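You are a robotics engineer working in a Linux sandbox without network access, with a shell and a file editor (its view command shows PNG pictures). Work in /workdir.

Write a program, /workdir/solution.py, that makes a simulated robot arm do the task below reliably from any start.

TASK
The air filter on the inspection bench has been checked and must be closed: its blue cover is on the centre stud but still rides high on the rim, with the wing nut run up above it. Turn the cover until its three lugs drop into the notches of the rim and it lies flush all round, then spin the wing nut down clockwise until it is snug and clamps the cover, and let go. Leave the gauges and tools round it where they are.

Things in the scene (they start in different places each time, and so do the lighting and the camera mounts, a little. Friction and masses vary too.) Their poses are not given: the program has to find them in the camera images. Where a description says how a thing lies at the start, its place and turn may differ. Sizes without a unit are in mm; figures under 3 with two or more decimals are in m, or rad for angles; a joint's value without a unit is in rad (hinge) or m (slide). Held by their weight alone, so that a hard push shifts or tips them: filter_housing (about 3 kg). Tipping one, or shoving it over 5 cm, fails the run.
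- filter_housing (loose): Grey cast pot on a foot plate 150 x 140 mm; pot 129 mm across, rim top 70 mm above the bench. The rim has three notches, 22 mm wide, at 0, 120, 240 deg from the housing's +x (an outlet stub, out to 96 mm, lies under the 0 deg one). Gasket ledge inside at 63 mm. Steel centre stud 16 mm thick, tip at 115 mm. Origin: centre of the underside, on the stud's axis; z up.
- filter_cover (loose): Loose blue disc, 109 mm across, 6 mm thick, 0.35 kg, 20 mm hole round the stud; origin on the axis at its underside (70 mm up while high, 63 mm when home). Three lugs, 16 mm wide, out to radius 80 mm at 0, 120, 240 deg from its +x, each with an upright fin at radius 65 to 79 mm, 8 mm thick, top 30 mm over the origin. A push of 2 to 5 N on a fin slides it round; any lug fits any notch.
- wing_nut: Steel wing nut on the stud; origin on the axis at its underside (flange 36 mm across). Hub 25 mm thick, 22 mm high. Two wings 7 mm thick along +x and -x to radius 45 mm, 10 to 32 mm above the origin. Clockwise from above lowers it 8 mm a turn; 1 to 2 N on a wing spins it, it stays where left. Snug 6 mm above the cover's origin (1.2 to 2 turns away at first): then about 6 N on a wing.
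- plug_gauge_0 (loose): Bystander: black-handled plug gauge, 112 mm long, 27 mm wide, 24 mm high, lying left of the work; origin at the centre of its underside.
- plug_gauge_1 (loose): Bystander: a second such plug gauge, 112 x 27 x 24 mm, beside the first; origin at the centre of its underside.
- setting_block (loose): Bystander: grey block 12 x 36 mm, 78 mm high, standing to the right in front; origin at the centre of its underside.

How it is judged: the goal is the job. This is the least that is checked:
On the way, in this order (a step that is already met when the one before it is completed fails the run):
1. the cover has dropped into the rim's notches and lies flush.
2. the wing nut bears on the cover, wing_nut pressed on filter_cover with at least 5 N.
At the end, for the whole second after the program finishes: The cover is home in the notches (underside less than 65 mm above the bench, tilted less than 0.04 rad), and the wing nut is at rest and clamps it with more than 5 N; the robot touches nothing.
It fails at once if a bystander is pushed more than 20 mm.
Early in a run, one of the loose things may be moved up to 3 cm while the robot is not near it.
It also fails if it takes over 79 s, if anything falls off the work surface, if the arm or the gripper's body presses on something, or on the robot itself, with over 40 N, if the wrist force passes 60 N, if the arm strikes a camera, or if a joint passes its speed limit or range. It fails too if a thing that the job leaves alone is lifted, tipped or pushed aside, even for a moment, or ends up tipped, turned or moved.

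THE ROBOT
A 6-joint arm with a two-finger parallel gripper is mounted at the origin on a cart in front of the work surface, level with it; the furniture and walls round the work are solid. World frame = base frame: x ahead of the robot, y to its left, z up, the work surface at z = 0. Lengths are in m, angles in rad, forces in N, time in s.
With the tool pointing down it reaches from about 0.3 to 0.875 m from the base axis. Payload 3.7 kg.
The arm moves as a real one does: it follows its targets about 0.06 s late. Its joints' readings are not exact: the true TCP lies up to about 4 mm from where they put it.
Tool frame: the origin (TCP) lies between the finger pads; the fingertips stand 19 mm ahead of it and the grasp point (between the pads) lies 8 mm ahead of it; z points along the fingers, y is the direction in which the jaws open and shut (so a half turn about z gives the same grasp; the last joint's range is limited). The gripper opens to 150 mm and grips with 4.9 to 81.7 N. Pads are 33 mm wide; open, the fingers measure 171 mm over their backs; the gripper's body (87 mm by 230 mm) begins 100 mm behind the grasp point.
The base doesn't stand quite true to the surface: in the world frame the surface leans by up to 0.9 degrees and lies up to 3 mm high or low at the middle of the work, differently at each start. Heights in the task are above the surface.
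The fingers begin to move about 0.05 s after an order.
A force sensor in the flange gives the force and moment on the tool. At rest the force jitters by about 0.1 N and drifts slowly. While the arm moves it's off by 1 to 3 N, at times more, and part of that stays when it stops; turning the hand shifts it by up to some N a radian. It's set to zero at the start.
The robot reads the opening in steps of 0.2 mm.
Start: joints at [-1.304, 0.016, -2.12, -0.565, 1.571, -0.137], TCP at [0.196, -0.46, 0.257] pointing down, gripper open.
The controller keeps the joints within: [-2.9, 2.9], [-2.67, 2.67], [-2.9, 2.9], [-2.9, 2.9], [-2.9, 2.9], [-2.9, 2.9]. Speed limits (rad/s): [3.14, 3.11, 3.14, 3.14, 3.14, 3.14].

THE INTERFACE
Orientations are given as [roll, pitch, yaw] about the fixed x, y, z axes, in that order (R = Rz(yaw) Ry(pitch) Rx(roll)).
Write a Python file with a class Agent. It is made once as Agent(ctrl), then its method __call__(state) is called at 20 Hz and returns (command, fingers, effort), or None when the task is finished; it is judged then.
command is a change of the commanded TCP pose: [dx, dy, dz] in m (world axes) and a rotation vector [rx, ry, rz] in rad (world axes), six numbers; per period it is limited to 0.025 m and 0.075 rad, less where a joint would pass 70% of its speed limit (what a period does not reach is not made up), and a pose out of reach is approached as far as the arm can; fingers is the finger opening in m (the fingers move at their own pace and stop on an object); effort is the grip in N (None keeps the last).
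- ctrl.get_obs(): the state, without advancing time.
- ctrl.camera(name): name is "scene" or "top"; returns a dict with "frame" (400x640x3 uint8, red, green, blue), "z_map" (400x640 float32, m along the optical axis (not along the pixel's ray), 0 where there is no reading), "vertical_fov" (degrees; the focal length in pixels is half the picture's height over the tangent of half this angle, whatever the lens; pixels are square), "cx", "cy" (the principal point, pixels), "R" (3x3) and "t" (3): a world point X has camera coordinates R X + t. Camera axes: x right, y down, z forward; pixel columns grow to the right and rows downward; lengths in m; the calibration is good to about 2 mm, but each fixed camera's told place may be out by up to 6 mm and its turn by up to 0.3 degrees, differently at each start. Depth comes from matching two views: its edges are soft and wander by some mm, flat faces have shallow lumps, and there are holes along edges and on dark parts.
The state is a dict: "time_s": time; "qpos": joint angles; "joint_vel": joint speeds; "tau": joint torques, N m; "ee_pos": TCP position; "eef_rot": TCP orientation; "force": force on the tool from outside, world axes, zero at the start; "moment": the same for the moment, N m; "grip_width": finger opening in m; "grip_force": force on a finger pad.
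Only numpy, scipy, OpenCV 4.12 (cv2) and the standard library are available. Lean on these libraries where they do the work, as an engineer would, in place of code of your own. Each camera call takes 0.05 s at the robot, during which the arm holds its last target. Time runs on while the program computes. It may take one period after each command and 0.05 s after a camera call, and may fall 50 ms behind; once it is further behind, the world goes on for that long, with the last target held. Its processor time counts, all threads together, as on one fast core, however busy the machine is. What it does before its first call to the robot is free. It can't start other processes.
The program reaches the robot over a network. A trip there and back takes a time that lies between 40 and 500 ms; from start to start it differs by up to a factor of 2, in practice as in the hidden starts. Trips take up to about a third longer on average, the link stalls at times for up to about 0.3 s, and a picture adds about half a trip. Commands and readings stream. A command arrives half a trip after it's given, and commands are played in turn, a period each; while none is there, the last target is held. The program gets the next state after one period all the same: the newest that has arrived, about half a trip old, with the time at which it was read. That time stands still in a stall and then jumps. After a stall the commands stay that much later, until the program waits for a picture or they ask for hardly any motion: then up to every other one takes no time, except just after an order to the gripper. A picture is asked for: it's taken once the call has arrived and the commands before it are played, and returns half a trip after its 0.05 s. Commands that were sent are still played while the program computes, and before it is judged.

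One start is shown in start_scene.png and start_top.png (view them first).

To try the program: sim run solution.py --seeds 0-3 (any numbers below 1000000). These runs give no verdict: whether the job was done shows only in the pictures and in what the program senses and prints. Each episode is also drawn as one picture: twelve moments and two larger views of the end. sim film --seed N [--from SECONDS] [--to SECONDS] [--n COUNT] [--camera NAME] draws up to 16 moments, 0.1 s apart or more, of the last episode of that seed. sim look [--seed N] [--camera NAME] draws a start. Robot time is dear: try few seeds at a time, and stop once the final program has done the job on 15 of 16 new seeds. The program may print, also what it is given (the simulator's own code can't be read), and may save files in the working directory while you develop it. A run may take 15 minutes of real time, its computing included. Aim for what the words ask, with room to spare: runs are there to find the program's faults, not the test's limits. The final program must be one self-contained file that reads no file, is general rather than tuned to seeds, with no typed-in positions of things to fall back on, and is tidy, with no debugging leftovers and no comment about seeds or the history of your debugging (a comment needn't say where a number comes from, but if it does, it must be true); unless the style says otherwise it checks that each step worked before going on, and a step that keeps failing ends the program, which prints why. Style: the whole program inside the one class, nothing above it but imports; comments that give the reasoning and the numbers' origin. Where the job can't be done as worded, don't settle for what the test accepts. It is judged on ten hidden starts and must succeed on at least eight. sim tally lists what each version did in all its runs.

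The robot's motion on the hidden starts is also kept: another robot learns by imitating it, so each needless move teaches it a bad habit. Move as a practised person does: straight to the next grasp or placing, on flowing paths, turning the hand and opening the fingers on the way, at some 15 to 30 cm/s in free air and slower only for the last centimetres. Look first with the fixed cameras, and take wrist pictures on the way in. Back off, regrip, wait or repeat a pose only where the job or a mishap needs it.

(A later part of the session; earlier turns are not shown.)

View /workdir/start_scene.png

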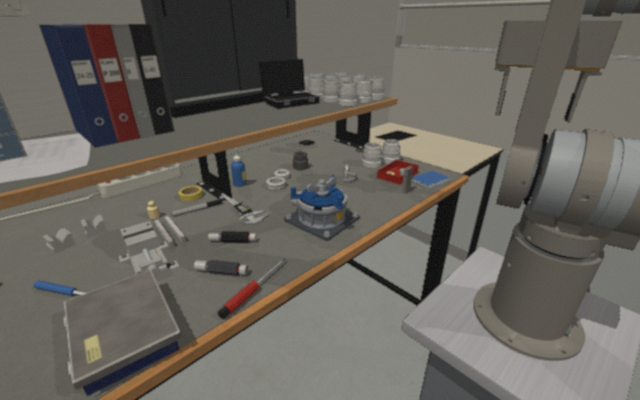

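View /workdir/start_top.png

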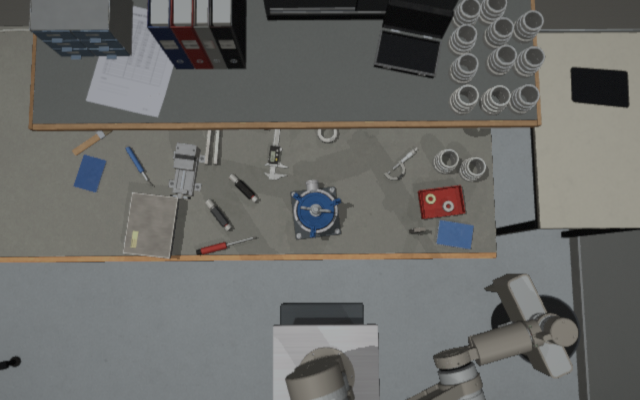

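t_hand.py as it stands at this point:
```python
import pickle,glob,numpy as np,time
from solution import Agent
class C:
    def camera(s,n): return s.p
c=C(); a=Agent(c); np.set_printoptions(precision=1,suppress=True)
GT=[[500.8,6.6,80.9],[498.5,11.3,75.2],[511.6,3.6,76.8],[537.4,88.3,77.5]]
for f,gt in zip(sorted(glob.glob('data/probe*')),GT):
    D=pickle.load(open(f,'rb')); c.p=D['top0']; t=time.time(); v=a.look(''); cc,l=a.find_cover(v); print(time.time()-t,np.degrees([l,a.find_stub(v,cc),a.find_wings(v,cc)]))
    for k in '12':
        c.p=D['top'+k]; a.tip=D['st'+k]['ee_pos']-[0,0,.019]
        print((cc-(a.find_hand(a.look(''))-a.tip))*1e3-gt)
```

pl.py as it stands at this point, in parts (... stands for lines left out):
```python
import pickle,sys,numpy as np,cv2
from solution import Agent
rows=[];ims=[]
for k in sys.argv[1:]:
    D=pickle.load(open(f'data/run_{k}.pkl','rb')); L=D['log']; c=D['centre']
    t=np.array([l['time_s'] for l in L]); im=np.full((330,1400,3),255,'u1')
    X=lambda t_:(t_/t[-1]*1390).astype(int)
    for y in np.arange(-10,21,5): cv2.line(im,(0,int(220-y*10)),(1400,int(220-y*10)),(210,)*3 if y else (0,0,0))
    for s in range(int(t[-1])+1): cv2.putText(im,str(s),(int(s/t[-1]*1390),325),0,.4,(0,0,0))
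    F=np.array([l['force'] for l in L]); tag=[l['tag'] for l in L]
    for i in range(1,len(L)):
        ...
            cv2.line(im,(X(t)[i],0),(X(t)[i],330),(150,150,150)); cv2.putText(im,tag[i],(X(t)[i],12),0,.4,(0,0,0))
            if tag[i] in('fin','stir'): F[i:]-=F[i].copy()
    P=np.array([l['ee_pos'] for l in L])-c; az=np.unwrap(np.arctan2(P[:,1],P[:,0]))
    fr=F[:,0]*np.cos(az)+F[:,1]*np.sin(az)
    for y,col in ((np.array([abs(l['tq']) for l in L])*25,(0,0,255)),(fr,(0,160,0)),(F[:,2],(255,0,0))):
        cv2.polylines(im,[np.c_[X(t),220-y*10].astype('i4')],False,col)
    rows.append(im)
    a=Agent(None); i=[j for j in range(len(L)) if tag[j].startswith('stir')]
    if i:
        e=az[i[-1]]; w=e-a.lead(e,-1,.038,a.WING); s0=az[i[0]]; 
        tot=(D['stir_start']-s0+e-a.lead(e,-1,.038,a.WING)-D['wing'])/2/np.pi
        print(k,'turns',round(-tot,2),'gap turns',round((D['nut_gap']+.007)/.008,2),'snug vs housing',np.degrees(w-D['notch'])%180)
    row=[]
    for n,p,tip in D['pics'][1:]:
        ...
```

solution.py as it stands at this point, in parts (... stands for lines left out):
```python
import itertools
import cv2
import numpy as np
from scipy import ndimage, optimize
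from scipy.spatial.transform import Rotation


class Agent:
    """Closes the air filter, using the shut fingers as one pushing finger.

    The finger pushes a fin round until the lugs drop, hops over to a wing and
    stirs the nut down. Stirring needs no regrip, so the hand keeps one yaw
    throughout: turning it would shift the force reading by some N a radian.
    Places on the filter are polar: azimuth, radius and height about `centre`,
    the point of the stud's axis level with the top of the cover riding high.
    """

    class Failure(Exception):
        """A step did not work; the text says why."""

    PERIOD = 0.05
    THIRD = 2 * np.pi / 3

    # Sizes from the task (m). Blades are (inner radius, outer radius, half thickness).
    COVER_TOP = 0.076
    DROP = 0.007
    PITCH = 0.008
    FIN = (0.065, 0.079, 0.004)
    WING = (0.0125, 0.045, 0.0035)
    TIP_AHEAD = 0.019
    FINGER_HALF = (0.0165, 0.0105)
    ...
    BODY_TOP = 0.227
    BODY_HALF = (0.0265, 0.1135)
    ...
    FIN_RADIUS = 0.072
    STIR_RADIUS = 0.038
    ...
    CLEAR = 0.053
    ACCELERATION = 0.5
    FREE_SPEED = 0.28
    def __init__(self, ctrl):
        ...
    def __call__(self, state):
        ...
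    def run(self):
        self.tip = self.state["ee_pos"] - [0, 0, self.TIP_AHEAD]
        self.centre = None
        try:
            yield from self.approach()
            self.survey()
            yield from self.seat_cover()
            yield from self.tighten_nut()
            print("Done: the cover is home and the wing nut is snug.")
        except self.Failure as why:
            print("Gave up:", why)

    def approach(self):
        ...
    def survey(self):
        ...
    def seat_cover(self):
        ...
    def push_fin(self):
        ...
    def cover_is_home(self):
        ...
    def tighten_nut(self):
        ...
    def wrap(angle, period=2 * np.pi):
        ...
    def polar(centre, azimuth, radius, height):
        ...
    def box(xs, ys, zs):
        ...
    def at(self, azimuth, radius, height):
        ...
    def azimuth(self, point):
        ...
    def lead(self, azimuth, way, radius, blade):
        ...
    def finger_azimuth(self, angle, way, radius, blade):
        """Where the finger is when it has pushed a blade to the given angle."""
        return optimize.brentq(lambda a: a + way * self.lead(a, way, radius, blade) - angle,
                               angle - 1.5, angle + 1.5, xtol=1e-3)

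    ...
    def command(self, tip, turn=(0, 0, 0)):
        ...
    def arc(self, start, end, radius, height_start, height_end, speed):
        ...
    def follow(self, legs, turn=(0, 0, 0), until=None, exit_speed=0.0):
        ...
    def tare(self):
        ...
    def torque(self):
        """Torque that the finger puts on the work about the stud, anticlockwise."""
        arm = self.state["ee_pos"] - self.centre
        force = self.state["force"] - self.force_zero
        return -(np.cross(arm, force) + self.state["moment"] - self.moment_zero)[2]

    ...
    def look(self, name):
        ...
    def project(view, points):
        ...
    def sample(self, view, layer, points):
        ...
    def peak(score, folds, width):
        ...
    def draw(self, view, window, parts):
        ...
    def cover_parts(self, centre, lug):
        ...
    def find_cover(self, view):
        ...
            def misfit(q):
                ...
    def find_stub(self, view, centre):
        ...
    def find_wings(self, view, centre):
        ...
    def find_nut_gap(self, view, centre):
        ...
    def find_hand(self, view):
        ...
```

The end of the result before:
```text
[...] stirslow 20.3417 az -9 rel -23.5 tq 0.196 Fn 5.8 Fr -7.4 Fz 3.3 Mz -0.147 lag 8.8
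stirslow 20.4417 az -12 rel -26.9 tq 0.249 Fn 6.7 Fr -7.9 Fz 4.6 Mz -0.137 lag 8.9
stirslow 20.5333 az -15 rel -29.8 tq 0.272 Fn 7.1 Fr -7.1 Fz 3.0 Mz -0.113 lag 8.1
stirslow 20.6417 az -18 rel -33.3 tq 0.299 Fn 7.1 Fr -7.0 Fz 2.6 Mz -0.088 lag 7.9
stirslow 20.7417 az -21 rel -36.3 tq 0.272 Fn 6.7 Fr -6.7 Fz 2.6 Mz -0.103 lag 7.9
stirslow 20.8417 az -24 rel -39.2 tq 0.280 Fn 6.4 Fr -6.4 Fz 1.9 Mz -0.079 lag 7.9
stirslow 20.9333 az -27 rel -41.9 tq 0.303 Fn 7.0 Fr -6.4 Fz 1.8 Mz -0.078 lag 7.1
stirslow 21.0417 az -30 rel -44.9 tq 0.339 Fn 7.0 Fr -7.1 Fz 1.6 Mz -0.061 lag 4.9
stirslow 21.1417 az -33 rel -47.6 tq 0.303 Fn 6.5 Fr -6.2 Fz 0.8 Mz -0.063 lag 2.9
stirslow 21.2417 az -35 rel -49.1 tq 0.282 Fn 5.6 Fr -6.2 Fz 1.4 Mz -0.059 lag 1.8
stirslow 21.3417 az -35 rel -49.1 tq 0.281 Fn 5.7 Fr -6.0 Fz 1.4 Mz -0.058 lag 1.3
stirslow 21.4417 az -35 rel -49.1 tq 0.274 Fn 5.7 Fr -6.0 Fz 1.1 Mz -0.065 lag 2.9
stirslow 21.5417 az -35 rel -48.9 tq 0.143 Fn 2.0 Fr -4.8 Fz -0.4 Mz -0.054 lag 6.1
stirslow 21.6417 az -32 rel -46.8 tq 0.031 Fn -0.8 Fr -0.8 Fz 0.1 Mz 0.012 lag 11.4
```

```bash
cd /workdir; cat > t_home.py <<'E'
import pickle,glob,numpy as np,cv2
from solution import Agent
class C:
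    def camera(s,n): return s.p
c=C(); a=Agent(c); np.set_printoptions(precision=1,suppress=True)
def H(p,cen,notch):
    c.p=p; v=a.look(''); m=cv2.erode((v['blue']>.2).astype('u1'),np.ones((3,3))).astype(bool)&v['valid']
    P=v['xyz'][m]-cen; r=np.hypot(P[:,0],P[:,1]); P=P[(r<.055)&(r>.022)&(abs(P[:,2])<.02)]
    k=np.round((np.arctan2(P[:,1],P[:,0])-notch)/a.THIRD).astype(int)%3
    return np.array([np.median(P[k==i,2])*1e3 if (k==i).any() else np.nan for i in range(3)]+[np.median(P[:,2])*1e3]),np.bincount(k,minlength=3)
for f in sorted(glob.glob('data/run_*')):
    D=pickle.load(open(f,'rb')); S=[p for n,p,_ in D['pics'] if n=='scene']
    h=[H(p,D['centre'],D['notch']) for p in S]
    print(f,h[0],h[1][0]-h[0][0],h[1][1],h[2][0]-h[0][0],h[2][1])
E
python t_home.py
```

```text
data/run_0.0494.pkl (array([-6.7, -6.9, -7. , -6.8]), array([ 97, 191,  84])) [-6.8 -6.3 -7.3 -6.7] [120 114  89] [-6.1 -6.8 -5.9 -6.3] [ 85 126  46]
data/run_0.0557.pkl (array([-3.7, -3.3, -5.9, -4.1]), array([ 19, 109,  88])) [-8.1 -8.2 -8.3 -8.6] [21 65 88] [-9.5 -0.8 -7.9 -7.9] [13 27 34]
data/run_0.0598.pkl (array([ -9.9,  -8.7, -10.5,  -9.5]), array([ 18, 152, 131])) [-7.3 -7.7 -6.8 -7.4] [ 29 150 117] [-6.2 -7.  -7.2 -7.2] [30 89 98]
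```

```bash
cd /workdir; cat > solution.py <<'E'
import itertools

import cv2
import numpy as np
from scipy import ndimage, optimize
from scipy.spatial.transform import Rotation


class Agent:
    """Closes the air filter, using the shut fingers as one pushing finger.

    The finger pushes a fin round until the lugs drop, hops over to a wing and
    stirs the nut down. Stirring needs no regrip, so the hand keeps one yaw
    throughout: turning it would shift the force reading by some N a radian.

    Places on the filter are polar (azimuth, radius, height) about `centre`, the
    point of the stud's axis level with the top of the cover while it rides high.
    `tip` is the commanded place of the fingertips. A `way` is +1 for
    anticlockwise and -1 for clockwise. Units are m, rad, s and N.
    """

    class Failure(Exception):
        """A step did not work; the text says why."""

    PERIOD = 0.05
    ATTEMPTS = 3
    TURN = 2 * np.pi
    THIRD = TURN / 3
    AROUND = np.radians(np.arange(0, 360, 0.5))

    # Sizes from the task. A blade is (inner radius, outer radius, half thickness).
    COVER_TOP = 0.076
    FIN = (0.065, 0.079, 0.004)
    WING = (0.0125, 0.045, 0.0035)
    NUT_TURNS = (1.2, 2.0)
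    TIP_AHEAD = 0.019
    FINGER_HALF = (0.0165, 0.0105)

    # The light top face of the gripper's body, measured in top pictures:
    # its height over the fingertips, and its half sizes.
    BODY_TOP = 0.227
    BODY_HALF = (0.0265, 0.1135)

    # The finger's half diagonal is 20 mm. At radius 72 mm it is mid-fin and 7 mm
    # clear of the wings; at 38 mm it is 6 mm clear of both the hub and the fins.
    FIN_RADIUS = 0.072
    STIR_RADIUS = 0.038
    # The wings reach at most 41 mm above `centre`; this height clears them by 12 mm.
    CLEAR = 0.053

    ACCELERATION = 0.5
    FREE_SPEED = 0.28
    # The arm answers a force about 0.2 s late: 2 to 3 mm of overrun at these speeds.
    FIN_CREEP = 0.011
    NUT_CREEP = 0.016
    # Twice the force at which the housing was seen to slide: no step needs this much.
    BLOCKED_FORCE = 18.0

    def __init__(self, ctrl):
        self.ctrl = ctrl
        self.state = self.tip = self.zero = self.lookout = None
        self.centre = self.lug = self.notch = self.wing = self.high_levels = None
        self.cover_home = False
        self.least_turns = self.NUT_TURNS[0]
        self.steps = self.run()

    def __call__(self, state):
        self.state = state
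        return next(self.steps, None)

    # ------------------------------------------------------------------ the job

    def run(self):
        self.tip = self.measured_tip()
        for attempt in range(1, self.ATTEMPTS + 1):
            try:
                yield from self.go_to_lookout()
                self.survey()
                if not self.cover_home:
                    yield from self.seat_cover()
                yield from self.tighten_nut()
                print("Done: the cover is home and the wing nut is snug.")
                return
            except self.Failure as why:
                print(f"Attempt {attempt} of {self.ATTEMPTS} failed: {why}.")
                yield from self.lift_clear()
        print("Giving up: the filter is not closed.")

    def go_to_lookout(self):
        """Stop on the way in, where the top camera sees the hand beside the filter."""
        turn = np.zeros(3)
        if self.lookout is None:
            view = self.look("top")
            centre, _ = self.find_cover(view)
            # Seen from the camera the body lies 145 mm short of the axis, which leaves
            # the lugs in sight even if the filter is meanwhile moved 3 cm this way.
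            sight = centre + [-0.145, -0.07, 0] - view["eye"]
            height = self.COVER_TOP + self.CLEAR + 0.015
            body = view["eye"] + sight * (height + self.BODY_TOP - view["eye"][2]) / sight[2]
            self.lookout = body - [0, 0, self.BODY_TOP]
            # Yaw 0 lays the long body along the shelf behind the work, clear of its edge.
            now = Rotation.from_euler("xyz", self.state["eef_rot"])
            turn = (Rotation.from_euler("x", np.pi) * now.inv()).as_rotvec()
        yield from self.follow([(self.lookout, self.FREE_SPEED)], turn)
        yield self.command(self.tip)

    def survey(self):
        """Place the filter relative to the hand, so camera and joint errors cancel."""
        top = self.look("top")
        centre, self.lug = self.find_cover(top)
        self.notch = self.find_stub(top, centre)
        self.wing = self.find_wings(top, centre)
        centre -= self.find_hand(top) - self.tip
        if self.centre is None:
            self.centre = centre
            self.high_levels = self.cover_levels(self.look("scene"))
        else:
            # The cover may have dropped since, so the first height stays the reference.
            self.centre[:2] = centre[:2]
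        self.tare()

    def seat_cover(self):
        """Push a fin the short way round to a notch, then hop over to a wing."""
        turn = self.wrap(self.notch - self.lug, self.THIRD)
        way = 1 if turn > 0 else -1
        # Take the fin whose arc is nearest the side the hand comes from, away from the shelf.
        side = self.azimuth(self.tip)
        fin = side + self.wrap(self.lug + turn / 2 - side, self.THIRD) - turn / 2
        r = self.FIN_RADIUS
        start = self.finger_azimuth(fin, way, r, self.FIN) - way * 0.011 / r
        home = self.finger_azimuth(fin + turn, way, r, self.FIN)
        # The notch wall is due 3 mm past the middle, and the cover has 2 mm of play.
        slow, end = home - way * 0.007 / r, home + way * 0.013 / r
        # The tip runs just above the lug. It sinks while it creeps, so that its
        # friction helps the fin down into the notch rather than holding it up.
        legs = [(self.at(start, r, self.CLEAR - 0.008), 0.22), (self.at(start, r, 0.012), 0.1)]
        yield from self.follow(legs + self.arc(start, slow, r, 0.012, 0.012, 0.06), exit_speed=self.FIN_CREEP)
        # 0.15 N m is 2 N on the fin; the housing was seen to start turning at 0.4 N m.
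        yield from self.creep(self.arc(slow, end, r, 0.012, 0.006, self.FIN_CREEP), way, 0.15)
        yield from self.follow(self.let_go(way, r) + [(self.at(self.stir_start(), self.STIR_RADIUS, self.CLEAR), 0.15)])

        # The cover drops 7 mm all round. With one lug still up, that third drops only 2 mm.
        drops = self.high_levels - self.cover_levels(self.look("scene"))
        drops = drops[np.isfinite(drops)]
        if len(drops) < 2 or drops.min() < 0.004:
            raise self.Failure(f"the cover is not flush (drops of {np.round(drops * 1000, 1)} mm)")
        self.cover_home = True
        self.tare()

    def tighten_nut(self):
        """Stir the nut down, and feel for the clamp wherever it can begin.

        The thread fixes the nut's angle when it lands on the seated cover: in trials
        that was within 10 degrees past the wings lining up with the outlet stub. So
        the finger creeps only at those line-ups, and spins briskly in between.
        """
        r = self.STIR_RADIUS
        azimuth = self.stir_start()
        wing = azimuth - np.pi / 2 + self.wrap(self.wing - azimuth + np.pi / 2, np.pi)
        # Line-ups come every half turn; 0.05 turn of slack covers the error in the angles.
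        angles = (wing - self.notch) % np.pi + np.pi * np.arange(6)
        angles = angles[(angles > self.TURN * (self.least_turns - 0.05))
                        & (angles < self.TURN * (self.NUT_TURNS[1] + 0.05))]
        self.least_turns = 0.1
        # At 21 mm the tip is level with the wings and over the flange, however high the nut is.
        height = 0.021
        legs = [(self.at(azimuth, r, self.CLEAR), 0.2), (self.at(azimuth, r, height), 0.1)]
        for angle in angles:
            slow, end = (self.finger_azimuth(wing - angle + np.radians(d), -1, r, self.WING) for d in (10, -27))
            yield from self.follow(legs + self.arc(azimuth, slow, r, height, 0.015, 0.125), exit_speed=self.NUT_CREEP)
            # Free spinning takes about 0.06 N m. Stopping 0.16 above that ends, with the
            # overrun, near the snug 0.26 N m (6 N at the wing's end). The tip sinks
            # meanwhile, so its friction holds the housing down rather than dragging it.
            rise = yield from self.creep(self.arc(slow, end, r, 0.015, 0.006, self.NUT_CREEP), -1, 0.16)
            # A lesser rise that lasts to the end of the arc is the housing giving way.
            if rise > 0.09:
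                yield from self.follow(self.let_go(-1, r))
                return
            legs, azimuth, height = [], end, 0.006
        raise self.Failure("the wing nut did not come snug")

    def stir_start(self):
        """Finger azimuth 10 mm behind the wing that is the shorter hop away."""
        ahead = self.azimuth(self.tip) - np.pi / 4
        wing = ahead + self.wrap(self.wing - ahead, np.pi)
        return self.finger_azimuth(wing, -1, self.STIR_RADIUS, self.WING) + 0.010 / self.STIR_RADIUS

    def let_go(self, way, radius):
        """Legs that ease off the blade before rising, so friction does not lift it."""
        back = self.azimuth(self.tip) - way * 0.009 / radius
        return [(self.at(back, radius, self.tip[2] - self.centre[2]), 0.05),
                (self.at(back, radius, self.CLEAR + 0.005), 0.18)]

    def lift_clear(self):
        """After a mishap, take the load off the finger and rise straight out of the work."""
        self.zero = None
        if self.centre is not None and self.tip[2] < self.centre[2] + self.CLEAR - 0.001:
            for _ in range(5):
                yield self.command(self.tip)
            here = self.measured_tip()
            above = np.r_[here[:2], self.centre[2] + self.CLEAR + 0.01]
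            yield from self.follow([(here, 0.05), (above, 0.1)])

    # ----------------------------------------------------------------- geometry

    @staticmethod
    def wrap(angle, period):
        return (angle + period / 2) % period - period / 2

    @staticmethod
    def polar(centre, azimuth, radius, height):
        a, r, h = np.broadcast_arrays(azimuth, radius, height)
        return centre + np.stack([r * np.cos(a), r * np.sin(a), h], -1)

    @staticmethod
    def box(xs, ys, zs):
        return np.array(list(itertools.product(xs, ys, zs)))

    def at(self, azimuth, radius, height):
        return self.polar(self.centre, azimuth, radius, height)

    def azimuth(self, point):
        return np.arctan2(point[1] - self.centre[1], point[0] - self.centre[0])

    def lead(self, azimuth, way, radius, blade):
        """Angle by which a blade runs ahead of the rectangular finger that pushes it."""
        inner, outer, half = blade
        s, one = np.linspace(-1, 1, 40), np.ones(40)
        outline = np.r_[s, s, one, -one] * self.FINGER_HALF[0] + 1j * np.r_[one, -one, s, s] * self.FINGER_HALF[1]
        points = radius + outline * np.exp(-1j * azimuth)
        points = points[(abs(points) > inner) & (abs(points) < outer)]
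        return np.max(way * np.angle(points) + np.arcsin(half / abs(points)))

    def finger_azimuth(self, angle, way, radius, blade):
        """Where the finger is when it has pushed a blade to the given angle."""
        return optimize.brentq(lambda a: a + way * self.lead(a, way, radius, blade) - angle,
                               angle - 1.5, angle + 1.5, xtol=1e-3)

    def arc(self, start, end, radius, height_start, height_end, speed):
        """Legs (point, speed) along a helix about the stud."""
        count = int(abs(end - start) / 0.05) + 2
        points = self.at(np.linspace(start, end, count), radius, np.linspace(height_start, height_end, count))
        return [(point, speed) for point in points[1:]]

    # --------------------------------------------------------- motion and force

    def measured_tip(self):
        return self.state["ee_pos"] - [0, 0, self.TIP_AHEAD]

    def command(self, tip, turn=(0, 0, 0)):
        step, self.tip = tip - self.tip, tip
        return np.r_[step, turn], 0.0, 30.0

    def plan(self, legs, entry_speed, exit_speed):
        """One point per period along the legs, and the share of the way each has come."""
        points = np.array([self.tip] + [point for point, _ in legs])
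        reach = np.r_[0, np.cumsum(np.linalg.norm(np.diff(points, axis=0), axis=1))]
        if reach[-1] < 0.001:
            return points[-1:], np.ones(1)
        s, ds = np.linspace(0, reach[-1], int(reach[-1] / 0.0005) + 2, retstep=True)
        path = np.stack([np.interp(s, reach, x) for x in points.T], 1)
        # Round the corners over 4 mm; odd padding keeps both ends in place.
        pad = min(32, len(s) - 1)
        path = np.pad(path, ((pad, pad), (0, 0)), "reflect", reflect_type="odd")
        path = ndimage.gaussian_filter1d(path, pad / 4, axis=0)[pad:-pad]
        # Squared speed: the leg's own limit, less in bends, ramped forwards and backwards.
        limit = np.array([speed for _, speed in legs])[np.clip(np.searchsorted(reach, s) - 1, 0, len(legs) - 1)]
        bend = np.linalg.norm(np.gradient(np.gradient(path, ds, axis=0), ds, axis=0), axis=1)
        square = np.minimum(limit ** 2, self.ACCELERATION / (bend + 1e-6))
        square[0], square[-1] = entry_speed ** 2, exit_speed ** 2
        gain = 2 * self.ACCELERATION * s
        square = np.minimum.accumulate(square - gain) + gain
        square = np.minimum.accumulate((square + gain)[::-1])[::-1] - gain
        speed = np.sqrt(np.maximum(square, 0))
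        clock = np.r_[0, np.cumsum(2 * ds / (speed[1:] + speed[:-1]))]
        times = np.linspace(0, clock[-1], max(1, round(clock[-1] / self.PERIOD)) + 1)[1:]
        return np.stack([np.interp(times, clock, x) for x in path.T], 1), np.interp(times, clock, s) / s[-1]

    def follow(self, legs, turn=(0, 0, 0), exit_speed=0.0):
        """Move through the legs in one flowing motion, turning the hand on the way."""
        points, shares = self.plan(legs, 0.0, exit_speed)
        for point, share in zip(points, np.diff(shares, prepend=0)):
            self.check_not_blocked()
            yield self.command(point, share * np.asarray(turn))

    def creep(self, legs, way, wanted_rise):
        """Push slowly until the torque has risen so much; returns the rise at the end.

        The sensor is off by 1 to 3 N after a move, so the rise is counted from the
        torque of the first half second, while the part still runs freely.
        """
        speed = legs[0][1]
        torques, rise = [], 0.0
        for count, point in enumerate(self.plan(legs, speed, speed)[0]):
            # A stalled link delays both commands and readings: do not run further
            # ahead of the arm than the usual 0.25 s, plus 2 mm for its give.
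            for _ in range(12):
                self.check_not_blocked()
                torques.append(way * self.torque())
                if len(torques) > 8:
                    rise = np.mean(torques[-2:]) - np.median(torques[:10])
                if rise > wanted_rise:
                    return rise
                lag = np.linalg.norm(self.tip - self.measured_tip() - self.zero["sag"])
                if count < 5 or lag < 0.25 * speed + 0.002:
                    break
                yield self.command(self.tip)
            yield self.command(point)
        return rise

    def tare(self):
        """Note the readings at rest, free of contact."""
        self.state = self.ctrl.get_obs()
        self.zero = {"force": self.state["force"], "moment": self.state["moment"],
                     "sag": self.tip - self.measured_tip()}

    def torque(self):
        """Torque that the finger puts on the work about the stud, anticlockwise."""
        force, moment = (self.state[name] - self.zero[name] for name in ("force", "moment"))
        return -(np.cross(self.measured_tip() - self.centre, force) + moment)[2]

    def check_not_blocked(self):
        if self.zero and np.linalg.norm(self.state["force"] - self.zero["force"]) > self.BLOCKED_FORCE:
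            raise self.Failure("the finger ran into something")

    # ------------------------------------------------------------------- vision

    def look(self, name):
        """A picture, with world points, brightness and blueness for every pixel."""
        view = dict(self.ctrl.camera(name))
        depth = view["z_map"]
        view["f"] = f = depth.shape[0] / 2 / np.tan(np.radians(view["vertical_fov"]) / 2)
        view["eye"] = -view["R"].T @ view["t"]
        v, u = np.indices(depth.shape, dtype=np.float32)
        local = cv2.merge([np.float32((u - view["cx"]) / f) * depth, np.float32((v - view["cy"]) / f) * depth, depth])
        view["xyz"] = cv2.transform(local, np.c_[view["R"].T, view["eye"]])
        view["valid"] = depth > 0
        red, green, blue = cv2.split(view["frame"].astype(np.float32))
        view["grey"] = (red + green + blue) / 3
        # A ratio, so shadows hardly change it: about 0.45 on the cover and 0 on grey.
        view["blue"] = (blue - red) / (blue + red + 10)
        view["is_blue"] = (view["blue"] > 0.2) & view["valid"]
        return view

    @staticmethod
    def project(view, points):
        local = points @ view["R"].T + view["t"]
        return local[..., :2] / local[..., 2:] * view["f"] + [view["cx"], view["cy"]]

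    def sample(self, view, layer, points):
        uv = self.project(view, points)
        return ndimage.map_coordinates(layer, [uv[..., 1], uv[..., 0]], order=1, mode="nearest")

    def peak(self, score, folds, degrees, least, what):
        """The angle at which a score over AROUND peaks, for a part of so many folds."""
        score = ndimage.gaussian_filter1d(score.reshape(folds, -1).mean(0), 2 * degrees, mode="wrap")
        if score.max() - np.median(score) < least:
            raise self.Failure(f"cannot make out {what}")
        return self.AROUND[score.argmax()]

    def draw(self, view, window, parts):
        """Silhouette of convex parts in a window of the picture, to a fifth of a pixel."""
        fine = 5
        rows, cols = window
        size = np.array([cols.stop - cols.start, rows.stop - rows.start])
        image = np.zeros(size[::-1] * fine, np.uint8)
        for part in parts:
            uv = (self.project(view, part) - [cols.start, rows.start] + 0.5) * fine - 0.5
            cv2.fillConvexPoly(image, cv2.convexHull(np.round(uv * 16).astype(np.int32)), 255, shift=4)
        return cv2.resize(image, tuple(size), interpolation=cv2.INTER_AREA) / np.float32(255)

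    def cover_parts(self, centre, lug):
        """The disc, lugs and fins as convex point sets, in the task's sizes."""
        parts = [self.polar(0, self.AROUND[::20, None], 0.0545, [0, -0.006]).reshape(-1, 3)]
        tab = self.box((0.05, 0.08), (-0.008, 0.008), (-0.006, 0))
        fin = self.box(self.FIN[:2], (-self.FIN[2], self.FIN[2]), (0, 0.024))
        for turn in Rotation.from_euler("z", lug + self.THIRD * np.arange(3)[:, None]).as_matrix():
            parts += [tab @ turn.T, fin @ turn.T]
        return [centre + part for part in parts]

    def find_cover(self, view):
        """Centre of the cover's top and the azimuth of a lug, from the top camera."""
        height = view["xyz"][..., 2]
        mask = view["is_blue"] & (abs(height - self.COVER_TOP) < 0.025)
        _, labels = cv2.connectedComponents(cv2.dilate(mask.astype(np.uint8), np.ones((5, 5))))
        sizes = np.bincount(labels[mask], minlength=1)
        # The cover fills about 950 pixels, far more than any other blue thing at its height.
        if sizes.max() < 400:
            raise self.Failure("cannot see the blue cover")
        points = view["xyz"][mask & (labels == sizes.argmax())].astype(float)
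        centre = np.r_[points[:, :2].mean(0), np.median(points[:, 2])]
        ring = self.polar(centre, self.AROUND[:, None], np.arange(0.064, 0.079, 0.002), 0.005)
        lug = self.peak(self.sample(view, view["blue"], ring).mean(1), 3, 3, 0.12, "the lugs")

        # Refine by matching the drawn outline to the blue one, first coarsely, then finely.
        uv = self.project(view, np.vstack(self.cover_parts(centre, lug))).astype(int)
        low, high = np.maximum(uv.min(0) - 6, 0), np.minimum(uv.max(0) + 7, height.shape[::-1])
        window = np.s_[low[1]:high[1], low[0]:high[0]]
        seen = np.clip(view["blue"][window] / (0.75 * np.median(view["blue"][mask])), 0, 1)
        # The nut and the hand hide parts of the cover, so their pixels do not count.
        nut = self.polar(centre, self.AROUND[::30], 0.048, 0.03)
        trust = (1 - self.draw(view, window, [nut])) * (height[window] < centre[2] + 0.04)
        unit = np.array([0.001, 0.001, 0.015])

        def misfit(pose, blur):
            x, y, angle = pose * unit
            drawn = self.draw(view, window, self.cover_parts(np.array([x, y, centre[2]]), angle))
            return cv2.GaussianBlur((drawn - seen) * trust, (0, 0), blur).ravel()

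        def slopes(pose, blur):
            return np.stack([misfit(pose + d, blur) - misfit(pose - d, blur) for d in np.eye(3)], 1) / 2

        pose = np.r_[centre[:2], lug] / unit
        for blur in (2.0, 0.8):
            pose = optimize.least_squares(misfit, pose, slopes, method="lm", max_nfev=5, args=(blur,)).x
        x, y, lug = pose * unit
        return np.array([x, y, centre[2]]), lug

    def find_stub(self, view, centre):
        """Azimuth of the outlet stub, and so of a notch: the raised grey part past radius 80 mm."""
        ring = self.polar(centre, self.AROUND[:, None], np.arange(0.080, 0.094, 0.002), -0.026)
        height = view["xyz"][..., 2] - (centre[2] - self.COVER_TOP)
        grey = view["valid"] & (height < 0.07) & (view["blue"] < 0.1)
        raised = np.where(grey, np.clip(height - 0.015, 0, 0.03), 0)
        # The stub scores about 0.027 and the wings 0.35; under half of that is no find.
        return self.peak(self.sample(view, raised, ring).mean(1), 1, 6, 0.012, "the outlet stub")

    def find_wings(self, view, centre):
        """Azimuth of the wings: the grey bar across the blue disc."""
        ring = self.polar(centre, self.AROUND[:, None], np.arange(0.022, 0.042, 0.002), 0.03)
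        return self.peak(-self.sample(view, view["blue"], ring).mean(1), 2, 4, 0.15, "the wings")

    def find_hand(self, view):
        """Where the top camera puts the fingertips, from the top face of the gripper's body."""
        expected = self.tip + [0, 0, self.BODY_TOP]
        points = view["xyz"][view["valid"] & (abs(view["xyz"][..., 2] - expected[2]) < 0.025)] - expected
        # The wrist hides the middle, so only the two ends count: about 800 pixels.
        points = points[(abs(points[:, 0]) < 0.055) & (abs(abs(points[:, 1]) - 0.105) < 0.035)]
        if len(points) < 300:
            raise self.Failure("cannot see the hand")
        points = points[abs(points[:, 2] - np.median(points[:, 2])) < 0.008]
        face = expected + [*np.percentile(points[:, :2], [2, 98], axis=0).mean(0), np.median(points[:, 2])]

        # Depth edges wander by some mm, so slide the outline onto the light face's edges.
        half_x, half_y = self.BODY_HALF
        sides = self.box((-half_x, half_x), np.r_[-0.1:-0.06:0.004, 0.06:0.1:0.004], (0,))
        ends = self.box(np.r_[-0.018:0.019:0.003], (-half_y, half_y), (0,))
        shifts = np.arange(-0.006, 0.006, 0.0002)
        for axis, edge in zip(np.eye(3), (sides, ends)):
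            out = 0.0015 * np.sign(edge) * axis
            probes = face + edge + shifts[:, None, None] * axis
            step = self.sample(view, view["grey"], probes - out) - self.sample(view, view["grey"], probes + out)
            face = face + shifts[ndimage.gaussian_filter1d(step.mean(1), 3).argmax()] * axis
        return face - [0, 0, self.BODY_TOP]

    def cover_levels(self, view):
        """Height of the disc in the third next to each notch; nan where it is hidden."""
        inside = cv2.erode(view["is_blue"].astype(np.uint8), np.ones((3, 3))) > 0
        x, y, z = (view["xyz"][inside] - self.centre).T
        on_disc = (abs(np.hypot(x, y) - 0.037) < 0.015) & (abs(z) < 0.025)
        third = np.round((np.arctan2(y, x) - self.notch) / self.THIRD) % 3
        levels = [z[on_disc & (third == k)] for k in range(3)]
        # A low percentile, as the soft depth edges of fins and nut only ever read high.
        return np.array([np.percentile(level, 35) if len(level) >= 12 else np.nan for level in levels])
E
cat > wrap.txt <<'E'


import pickle
_A=Agent
class _Rec:
    def __init__(s,c): s.c=c; s.pics=[]
    def get_obs(s): return s.c.get_obs()
    def camera(s,n):
        p=s.c.camera(n); s.pics.append((n,p,s.a.tip.copy())); return p
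class Agent(_A):
    def __init__(s,c):
        s.rec=_Rec(c); s.rec.a=s; s.log=[]; s.tag=''; s.zero=None; super().__init__(s.rec)
    def find_cover(s,v):
        r=super().find_cover(v); print('cover',(r[0]*1e3).round(1),np.degrees(r[1]).round(1)); return r
    def seat_cover(s):
        print('centre',(s.centre*1e3).round(1),'turn,notch,wing',np.degrees([s.wrap(s.notch-s.lug,s.THIRD),s.notch,s.wing]).round())
        s.tag='fin'; yield from super().seat_cover()
    def tighten_nut(s):
        s.tag='stir'; yield from super().tighten_nut()
        yield from s.extra()
    def extra(s): yield from ()
    def cover_levels(s,v):
        r=super().cover_levels(v)
        if s.high_levels is not None: print('drops',((s.high_levels-r)*1e3).round(1))
        return r
    def creep(s,legs,way,w):
        t=s.tag; s.tag=t+'slow'; r=yield from super().creep(legs,way,w); s.tag=t if r<.09 and t=='stir' else 'off'
        print(t,'rise %.2f'%r,'left %.1f mm'%(np.linalg.norm((legs[-1][0]-s.tip)[:2])*1e3)); return r
    def __call__(s,st):
        r=super().__call__(st)
        s.log.append(dict(st,tip=s.tip.copy(),tag=s.tag,tq=s.torque() if s.zero else 0))
        if r is None:
            s.rec.camera('scene')
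            k='%.4f'%s.rec.pics[0][1]['t'][0]; print('key',k)
            pickle.dump(dict(log=s.log,pics=s.rec.pics,**{n:v for n,v in vars(s).items() if isinstance(v,(float,np.ndarray))}),open(f'data/run_{k}.pkl','wb'))
        return r
E
cat > loosen.txt <<'E'
    def extra(s):
        s.rec.camera('scene')
        for i in range(50): yield s.command(s.tip)
        l=[l for l in s.log if l['tag']=='stirslow'][-1]; r=.038
        z=s.azimuth(l['ee_pos']); w=z-s.lead(z,-1,r,s.WING)-.08
        a=s.finger_azimuth(w,1,r,s.WING); s.tare(); s.tag='loosen'
        yield from s.follow([(s.at(a-.35,r,s.CLEAR),.15),(s.at(a-.35,r,.012),.1)]+s.arc(a-.35,a+.6,r,.012,.012,.012))
        yield from s.follow(s.let_go(1,r))
E
python - <<'E'
import re
s=open('pl.py').read()
a=s.index('    a=Agent(None)'); b=s.index('    row=[]')
s=s[:a]+'''    a=Agent(None); i=[j for j in range(len(L)) if tag[j]=='stirslow']
    if i:
        j=i[-1]; j=j+int(np.argmax([-l['tq'] for l in L[j:j+8]])); e=az[j]; w=e-a.lead(e,-1,.038,a.WING)
        print(k,'final rel %.0f'%np.degrees(a.wrap(w-D['notch'],np.pi)),'tq %.3f'%-L[j]['tq'],'F',F[j].round(1),'az %.0f'%(np.degrees(e)%360))
'''+s[b:]
open('pl.py','w').write(s)
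E
OMP_NUM_THREADS=1 python t_hand.py; cat solution.py wrap.txt loosen.txt > dev.py && sim run dev.py --seeds 0-2
```

```text
0.03781890869140625 [  8.3 335.  101. ]
[-1.6 -3.4 -0.4]
[-2.1 -2.1  1.1]
0.04701733589172363 [ 35.7   3.  167. ]
[-1.3  0.5 -0. ]
[-2.1 -3.   1.9]
0.029140233993530273 [118.7 337.5  82. ]
[-0.3  0.2 -0.7]
[ 0.  -0.2  0. ]
0.02890753746032715 [78.1 23.5 57.5]
[-0.6  2.  -1.6]
[-0.8 -0.1 -1.7]
seed 0: ran (22.47 s)
  peaks (forces smoothed over 0.04 s; joint_speed as a share of its limit): {'wrist_N': 10.27, 'joint_speed': 0.22}
  printed:
    cover [592.8 -10.8  72.9] 51.6
    cover [592.7 -10.8  73.5] 51.6
    centre [590.3 -10.9  77.5] turn,notch,wing [ 38. 330.   6.]
    fin rise 0.15 left 3.7 mm
    drops [6.4 7.9 7.1]
    stir rise 0.17 left 5.1 mm
    Done: the cover is home and the wing nut is snug.
    key 0.0557
seed 1: ran (22.97 s)
  peaks (forces smoothed over 0.04 s; joint_speed as a share of its limit): {'wrist_N': 7.4, 'joint_speed': 0.26}
  printed:
    cover [532.7  98.4  69.5] 78.1
    cover [532.7  98.3  69.7] 78.1
    centre [537.5  88.7  74.8] turn,notch,wing [-54.  24.  58.]
    fin rise 0.24 left 7.9 mm
    drops [7.5 6.9 6.1]
    stir rise 0.16 left 8.4 mm
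    Done: the cover is home and the wing nut is snug.
    key 0.0494
seed 2: ran (23.99 s)
  peaks (forces smoothed over 0.04 s; joint_speed as a share of its limit): {'wrist_N': 14.45, 'joint_speed': 0.25}
  printed:
    cover [516.3   7.6  73.7] 118.7
    cover [516.5   7.6  72.4] 118.5
    centre [509.6   7.1  76.3] turn,notch,wing [-23. 336.  82.]
    fin rise 0.27 left 11.6 mm
    drops [8.3 7.7 6.7]
    stir rise 0.00 left 0.0 mm
    stir rise 0.18 left 0.7 mm
    Done: the cover is home and the wing nut is snug.
    key 0.0598
seed 0 drawn, picture: /workdir/pics/film_16_0.png
seed 1 drawn, picture: /workdir/pics/film_16_1.png
seed 2 drawn, picture: /workdir/pics/film_16_2.png
3 run
```

```bash
cd /workdir; python pl.py 0.0557 0.0494 0.0598
```

View /workdir/o.png

View /workdir/o2.png

```text
0.0557 final rel -14 tq 0.229 F [0.1 8.8 4.9] az 352
0.0494 final rel -14 tq 0.248 F [ 4.7 -3.7  2.4] az 215
0.0598 final rel -21 tq 0.310 F [ 1.7 13.5  8.1] az 352
```

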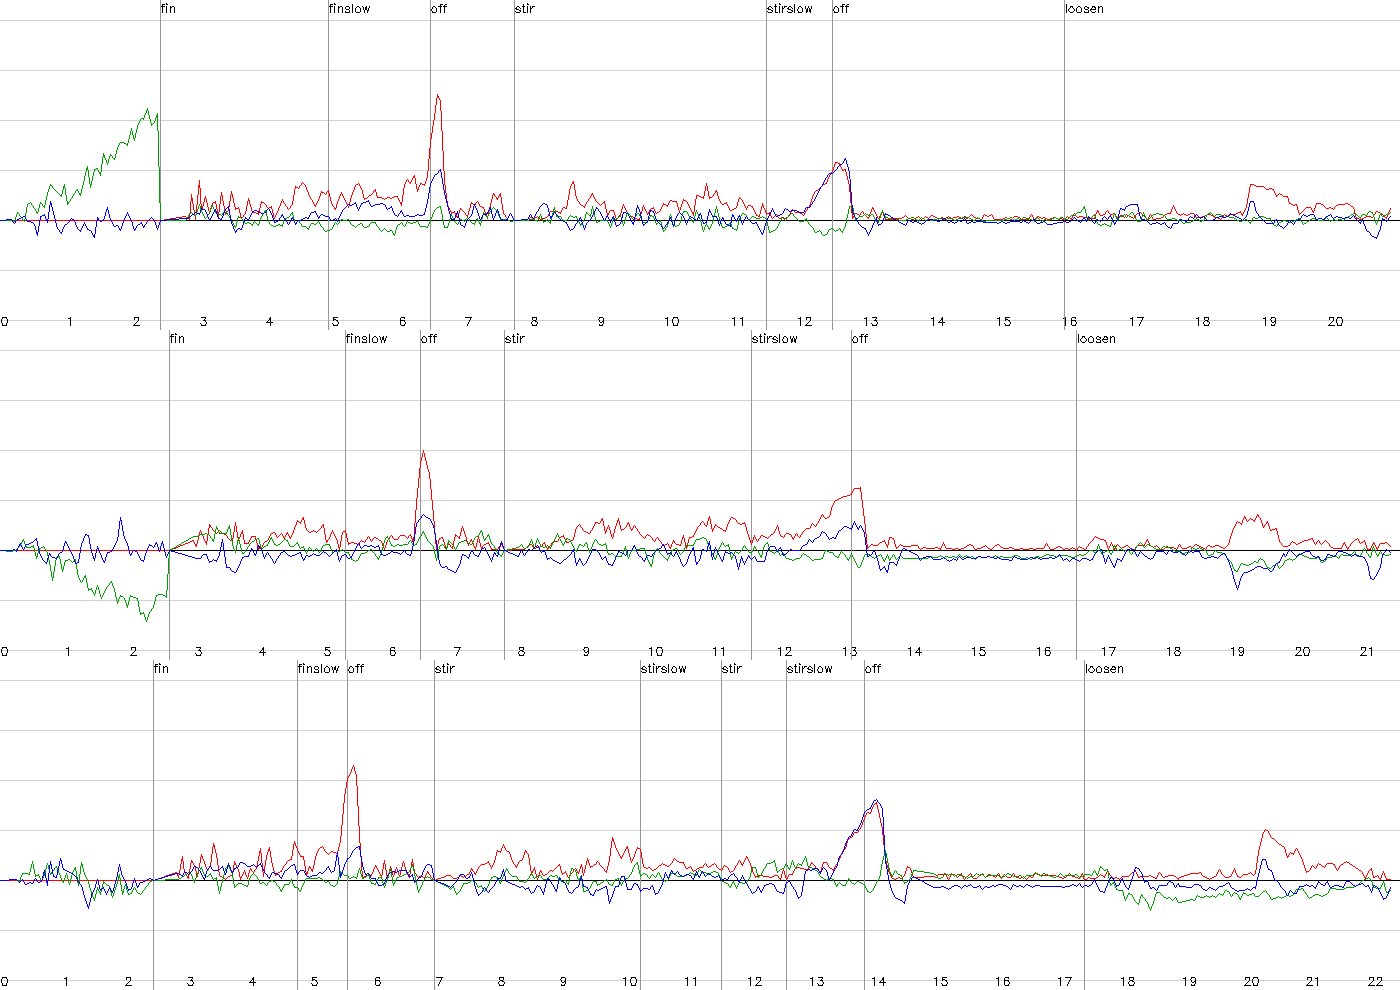

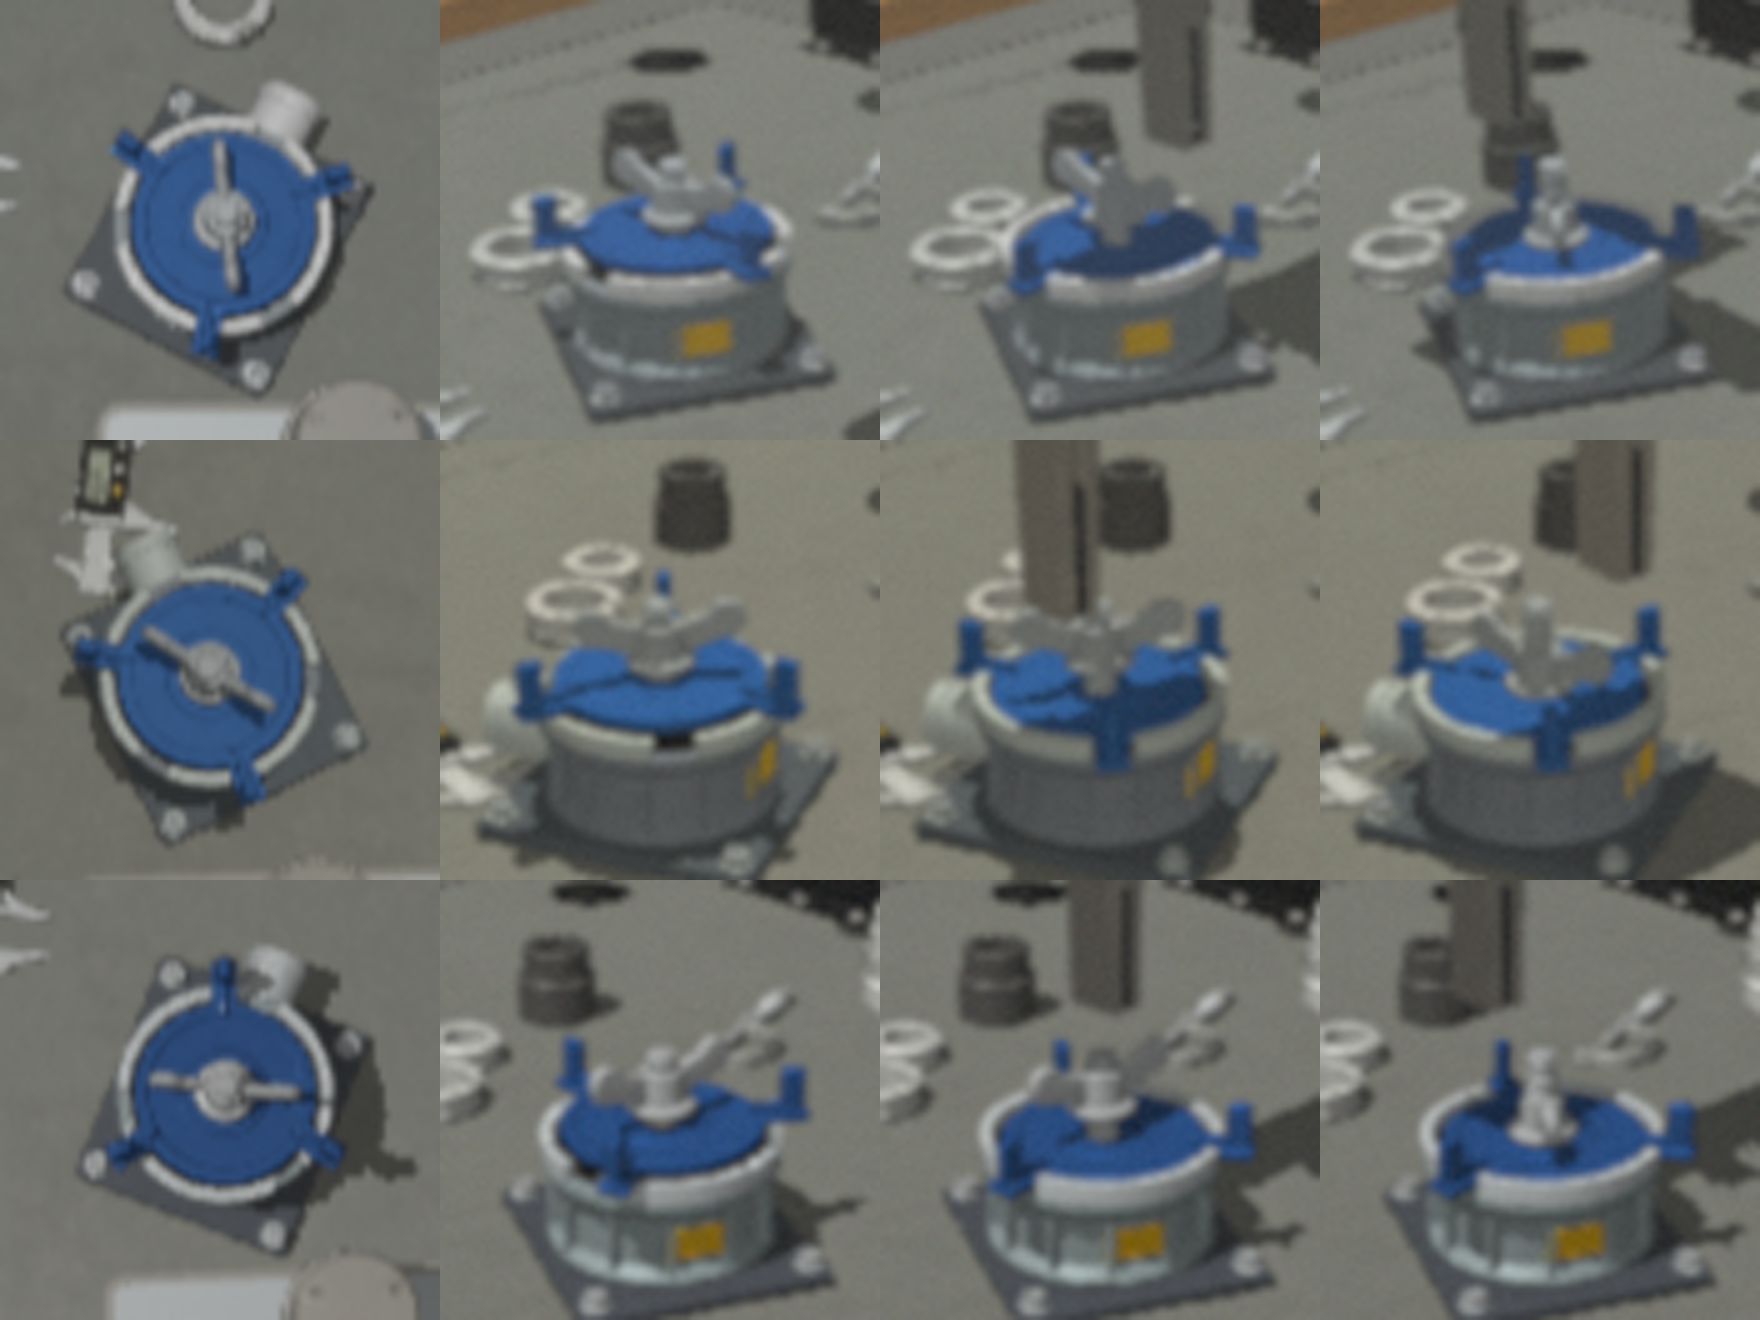

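```bash
cd /workdir; cat > t_screw.py <<'E'
import pickle,glob,numpy as np,cv2
from scipy import ndimage
from solution import Agent
class C:
    def camera(s,n): return s.p
c=C(); a=Agent(c); np.set_printoptions(precision=1,suppress=True)
P=[p for k in range(4) for p in pickle.load(open(f'data/cap{k}.pkl','rb'))['top'][:2]]+[pickle.load(open(f,'rb'))['top0'] for f in sorted(glob.glob('data/probe*'))]
for p in P:
    c.p=p; v=a.look(''); cc,l=a.find_cover(v); s=a.find_stub(v,cc)
    g=np.log(v['grey']+10); blob=cv2.GaussianBlur(g,(0,0),1.2)-cv2.GaussianBlur(g,(0,0),3)
    best=[]
    for x in np.arange(.058,.07,.001):
      for y in np.arange(.053,.065,.001):
        b=np.arctan2(y,x); an=s+np.radians(np.arange(-8,8,.25))
        sc=a.sample(v,blob,a.polar(cc,an[:,None]+[b,-b,np.pi+b,np.pi-b],np.hypot(x,y),-.063)).mean(1)
        best.append((sc.max(),x,y,np.degrees(an[sc.argmax()])))
    print(np.degrees(s),np.round(max(best),3).tolist())
E
python t_screw.py
```

```text
3.0000000000000004 [0.233, 0.064, 0.059, 4.75]
2.5 [0.233, 0.064, 0.059, 4.5]
23.5 [0.177, 0.064, 0.059, 25.25]
24.5 [0.176, 0.064, 0.059, 25.25]
337.5 [0.207, 0.065, 0.059, 336.25]
339.0 [0.206, 0.065, 0.059, 336.5]
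329.0 [0.159, 0.065, 0.06, 332.25]
330.0 [0.161, 0.065, 0.06, 332.25]
335.0 [0.227, 0.064, 0.059, 335.5]
3.0000000000000004 [0.233, 0.064, 0.059, 4.75]
337.5 [0.207, 0.065, 0.059, 336.25]
23.5 [0.177, 0.064, 0.059, 25.25]
```

```bash
cd /workdir; cat > t3.py <<'E'
import pickle,glob,numpy as np,cv2
from solution import Agent
class C:
    def camera(s,n): return s.p
c=C(); a=Agent(c); np.set_printoptions(precision=1,suppress=True); ims=[]
for f in sorted(glob.glob('data/run_*')):
    D=pickle.load(open(f,'rb')); L=D['log']; i=[l['tag'] for l in L].index('fin')
    tip=D['pics'][1][2]; print(f,tip)
    for l in L[i-3:i+2]: print('  ',l['time_s'],(l['ee_pos']-[0,0,.019]-tip)*1e3,np.degrees(l['eef_rot']).round(2).tolist())
    for tg in('finslow','stirslow','off'): print(tg,np.mean([l['ee_pos']-[0,0,.019]-L[j-4]['tip'] for j,l in enumerate(L) if l['tag']==tg],0)*1e3)
    c.p=D['pics'][1][1]; v=a.look(''); a.tip=tip; h=a.find_hand(v); print('off',(h-tip)*1e3)
    g=np.arange(-.135,.135,.0002); X,Y=np.meshgrid(g,g[450:900]); W=h+np.stack([Y,X,0*X+.227],-1)
    im=np.stack([a.sample(v,v['frame'][...,i].astype('f4'),W) for i in(2,1,0)],-1).astype('u1')
    cv2.rectangle(im,(675-567,225-132),(675+567,225+132),(0,0,255)); ims.append(im)
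cv2.imwrite('o.png',np.vstack(ims))
E
python t3.py
```

View /workdir/o.png

```text
data/run_0.0494.pkl [0.4 0.  0.1]
   2.4667 [ -6.6 -13.1   3. ] [-179.99, -0.05, -1.67]
   2.5167 [-4.7 -8.1  2. ] [-179.99, -0.04, -0.99]
   2.5667 [-3.  -4.3  1.3] [-179.99, -0.05, -0.48]
   2.6167 [-1.7 -1.8  0.9] [-180.0, -0.07, -0.14]
   2.9917 [-0.  -0.5  0.9] [179.99, -0.12, 0.01]
finslow [ 0.2 -0.2  0.5]
stirslow [-0.  -0.7  0.7]
off [ 0.1 -0.4  0.8]
off [-4.8  9.7 -5.2]
data/run_0.0557.pkl [ 0.4 -0.1  0.1]
   2.275 [ -8.3 -11.4   3.4] [179.99, -0.05, -1.91]
   2.325 [-5.5 -6.9  2.4] [179.99, -0.05, -1.16]
   2.3667 [-3.6 -4.1  1.7] [179.99, -0.06, -0.68]
   2.425 [-1.6 -1.4  1. ] [179.98, -0.07, -0.21]
   2.8 [ 0.  -0.4  0.8] [179.98, -0.11, 0.01]
finslow [ 0.1 -0.9  0.6]
stirslow [0.3 0.4 0.9]
off [ 0.4 -0.6  0.8]
off [ 2.5  0.1 -4. ]
data/run_0.0598.pkl [ 0.4 -0.   0.1]
   2.3167 [ -5.3 -11.5   3.6] [179.97, -0.11, -1.79]
   2.3667 [-3.5 -6.8  2.4] [179.97, -0.1, -1.04]
   2.4167 [-2.2 -3.3  1.4] [179.98, -0.07, -0.49]
   2.4667 [-1.4 -0.9  0.6] [179.99, -0.03, -0.13]
   2.8333 [-0.1 -0.2  0.5] [179.98, -0.08, 0.01]
finslow [-0.1 -0.3  0.6]
stirslow [0.2 0.  1. ]
off [ 0.2 -0.1 -0.4]
off [ 6.9  0.5 -3.9]
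```

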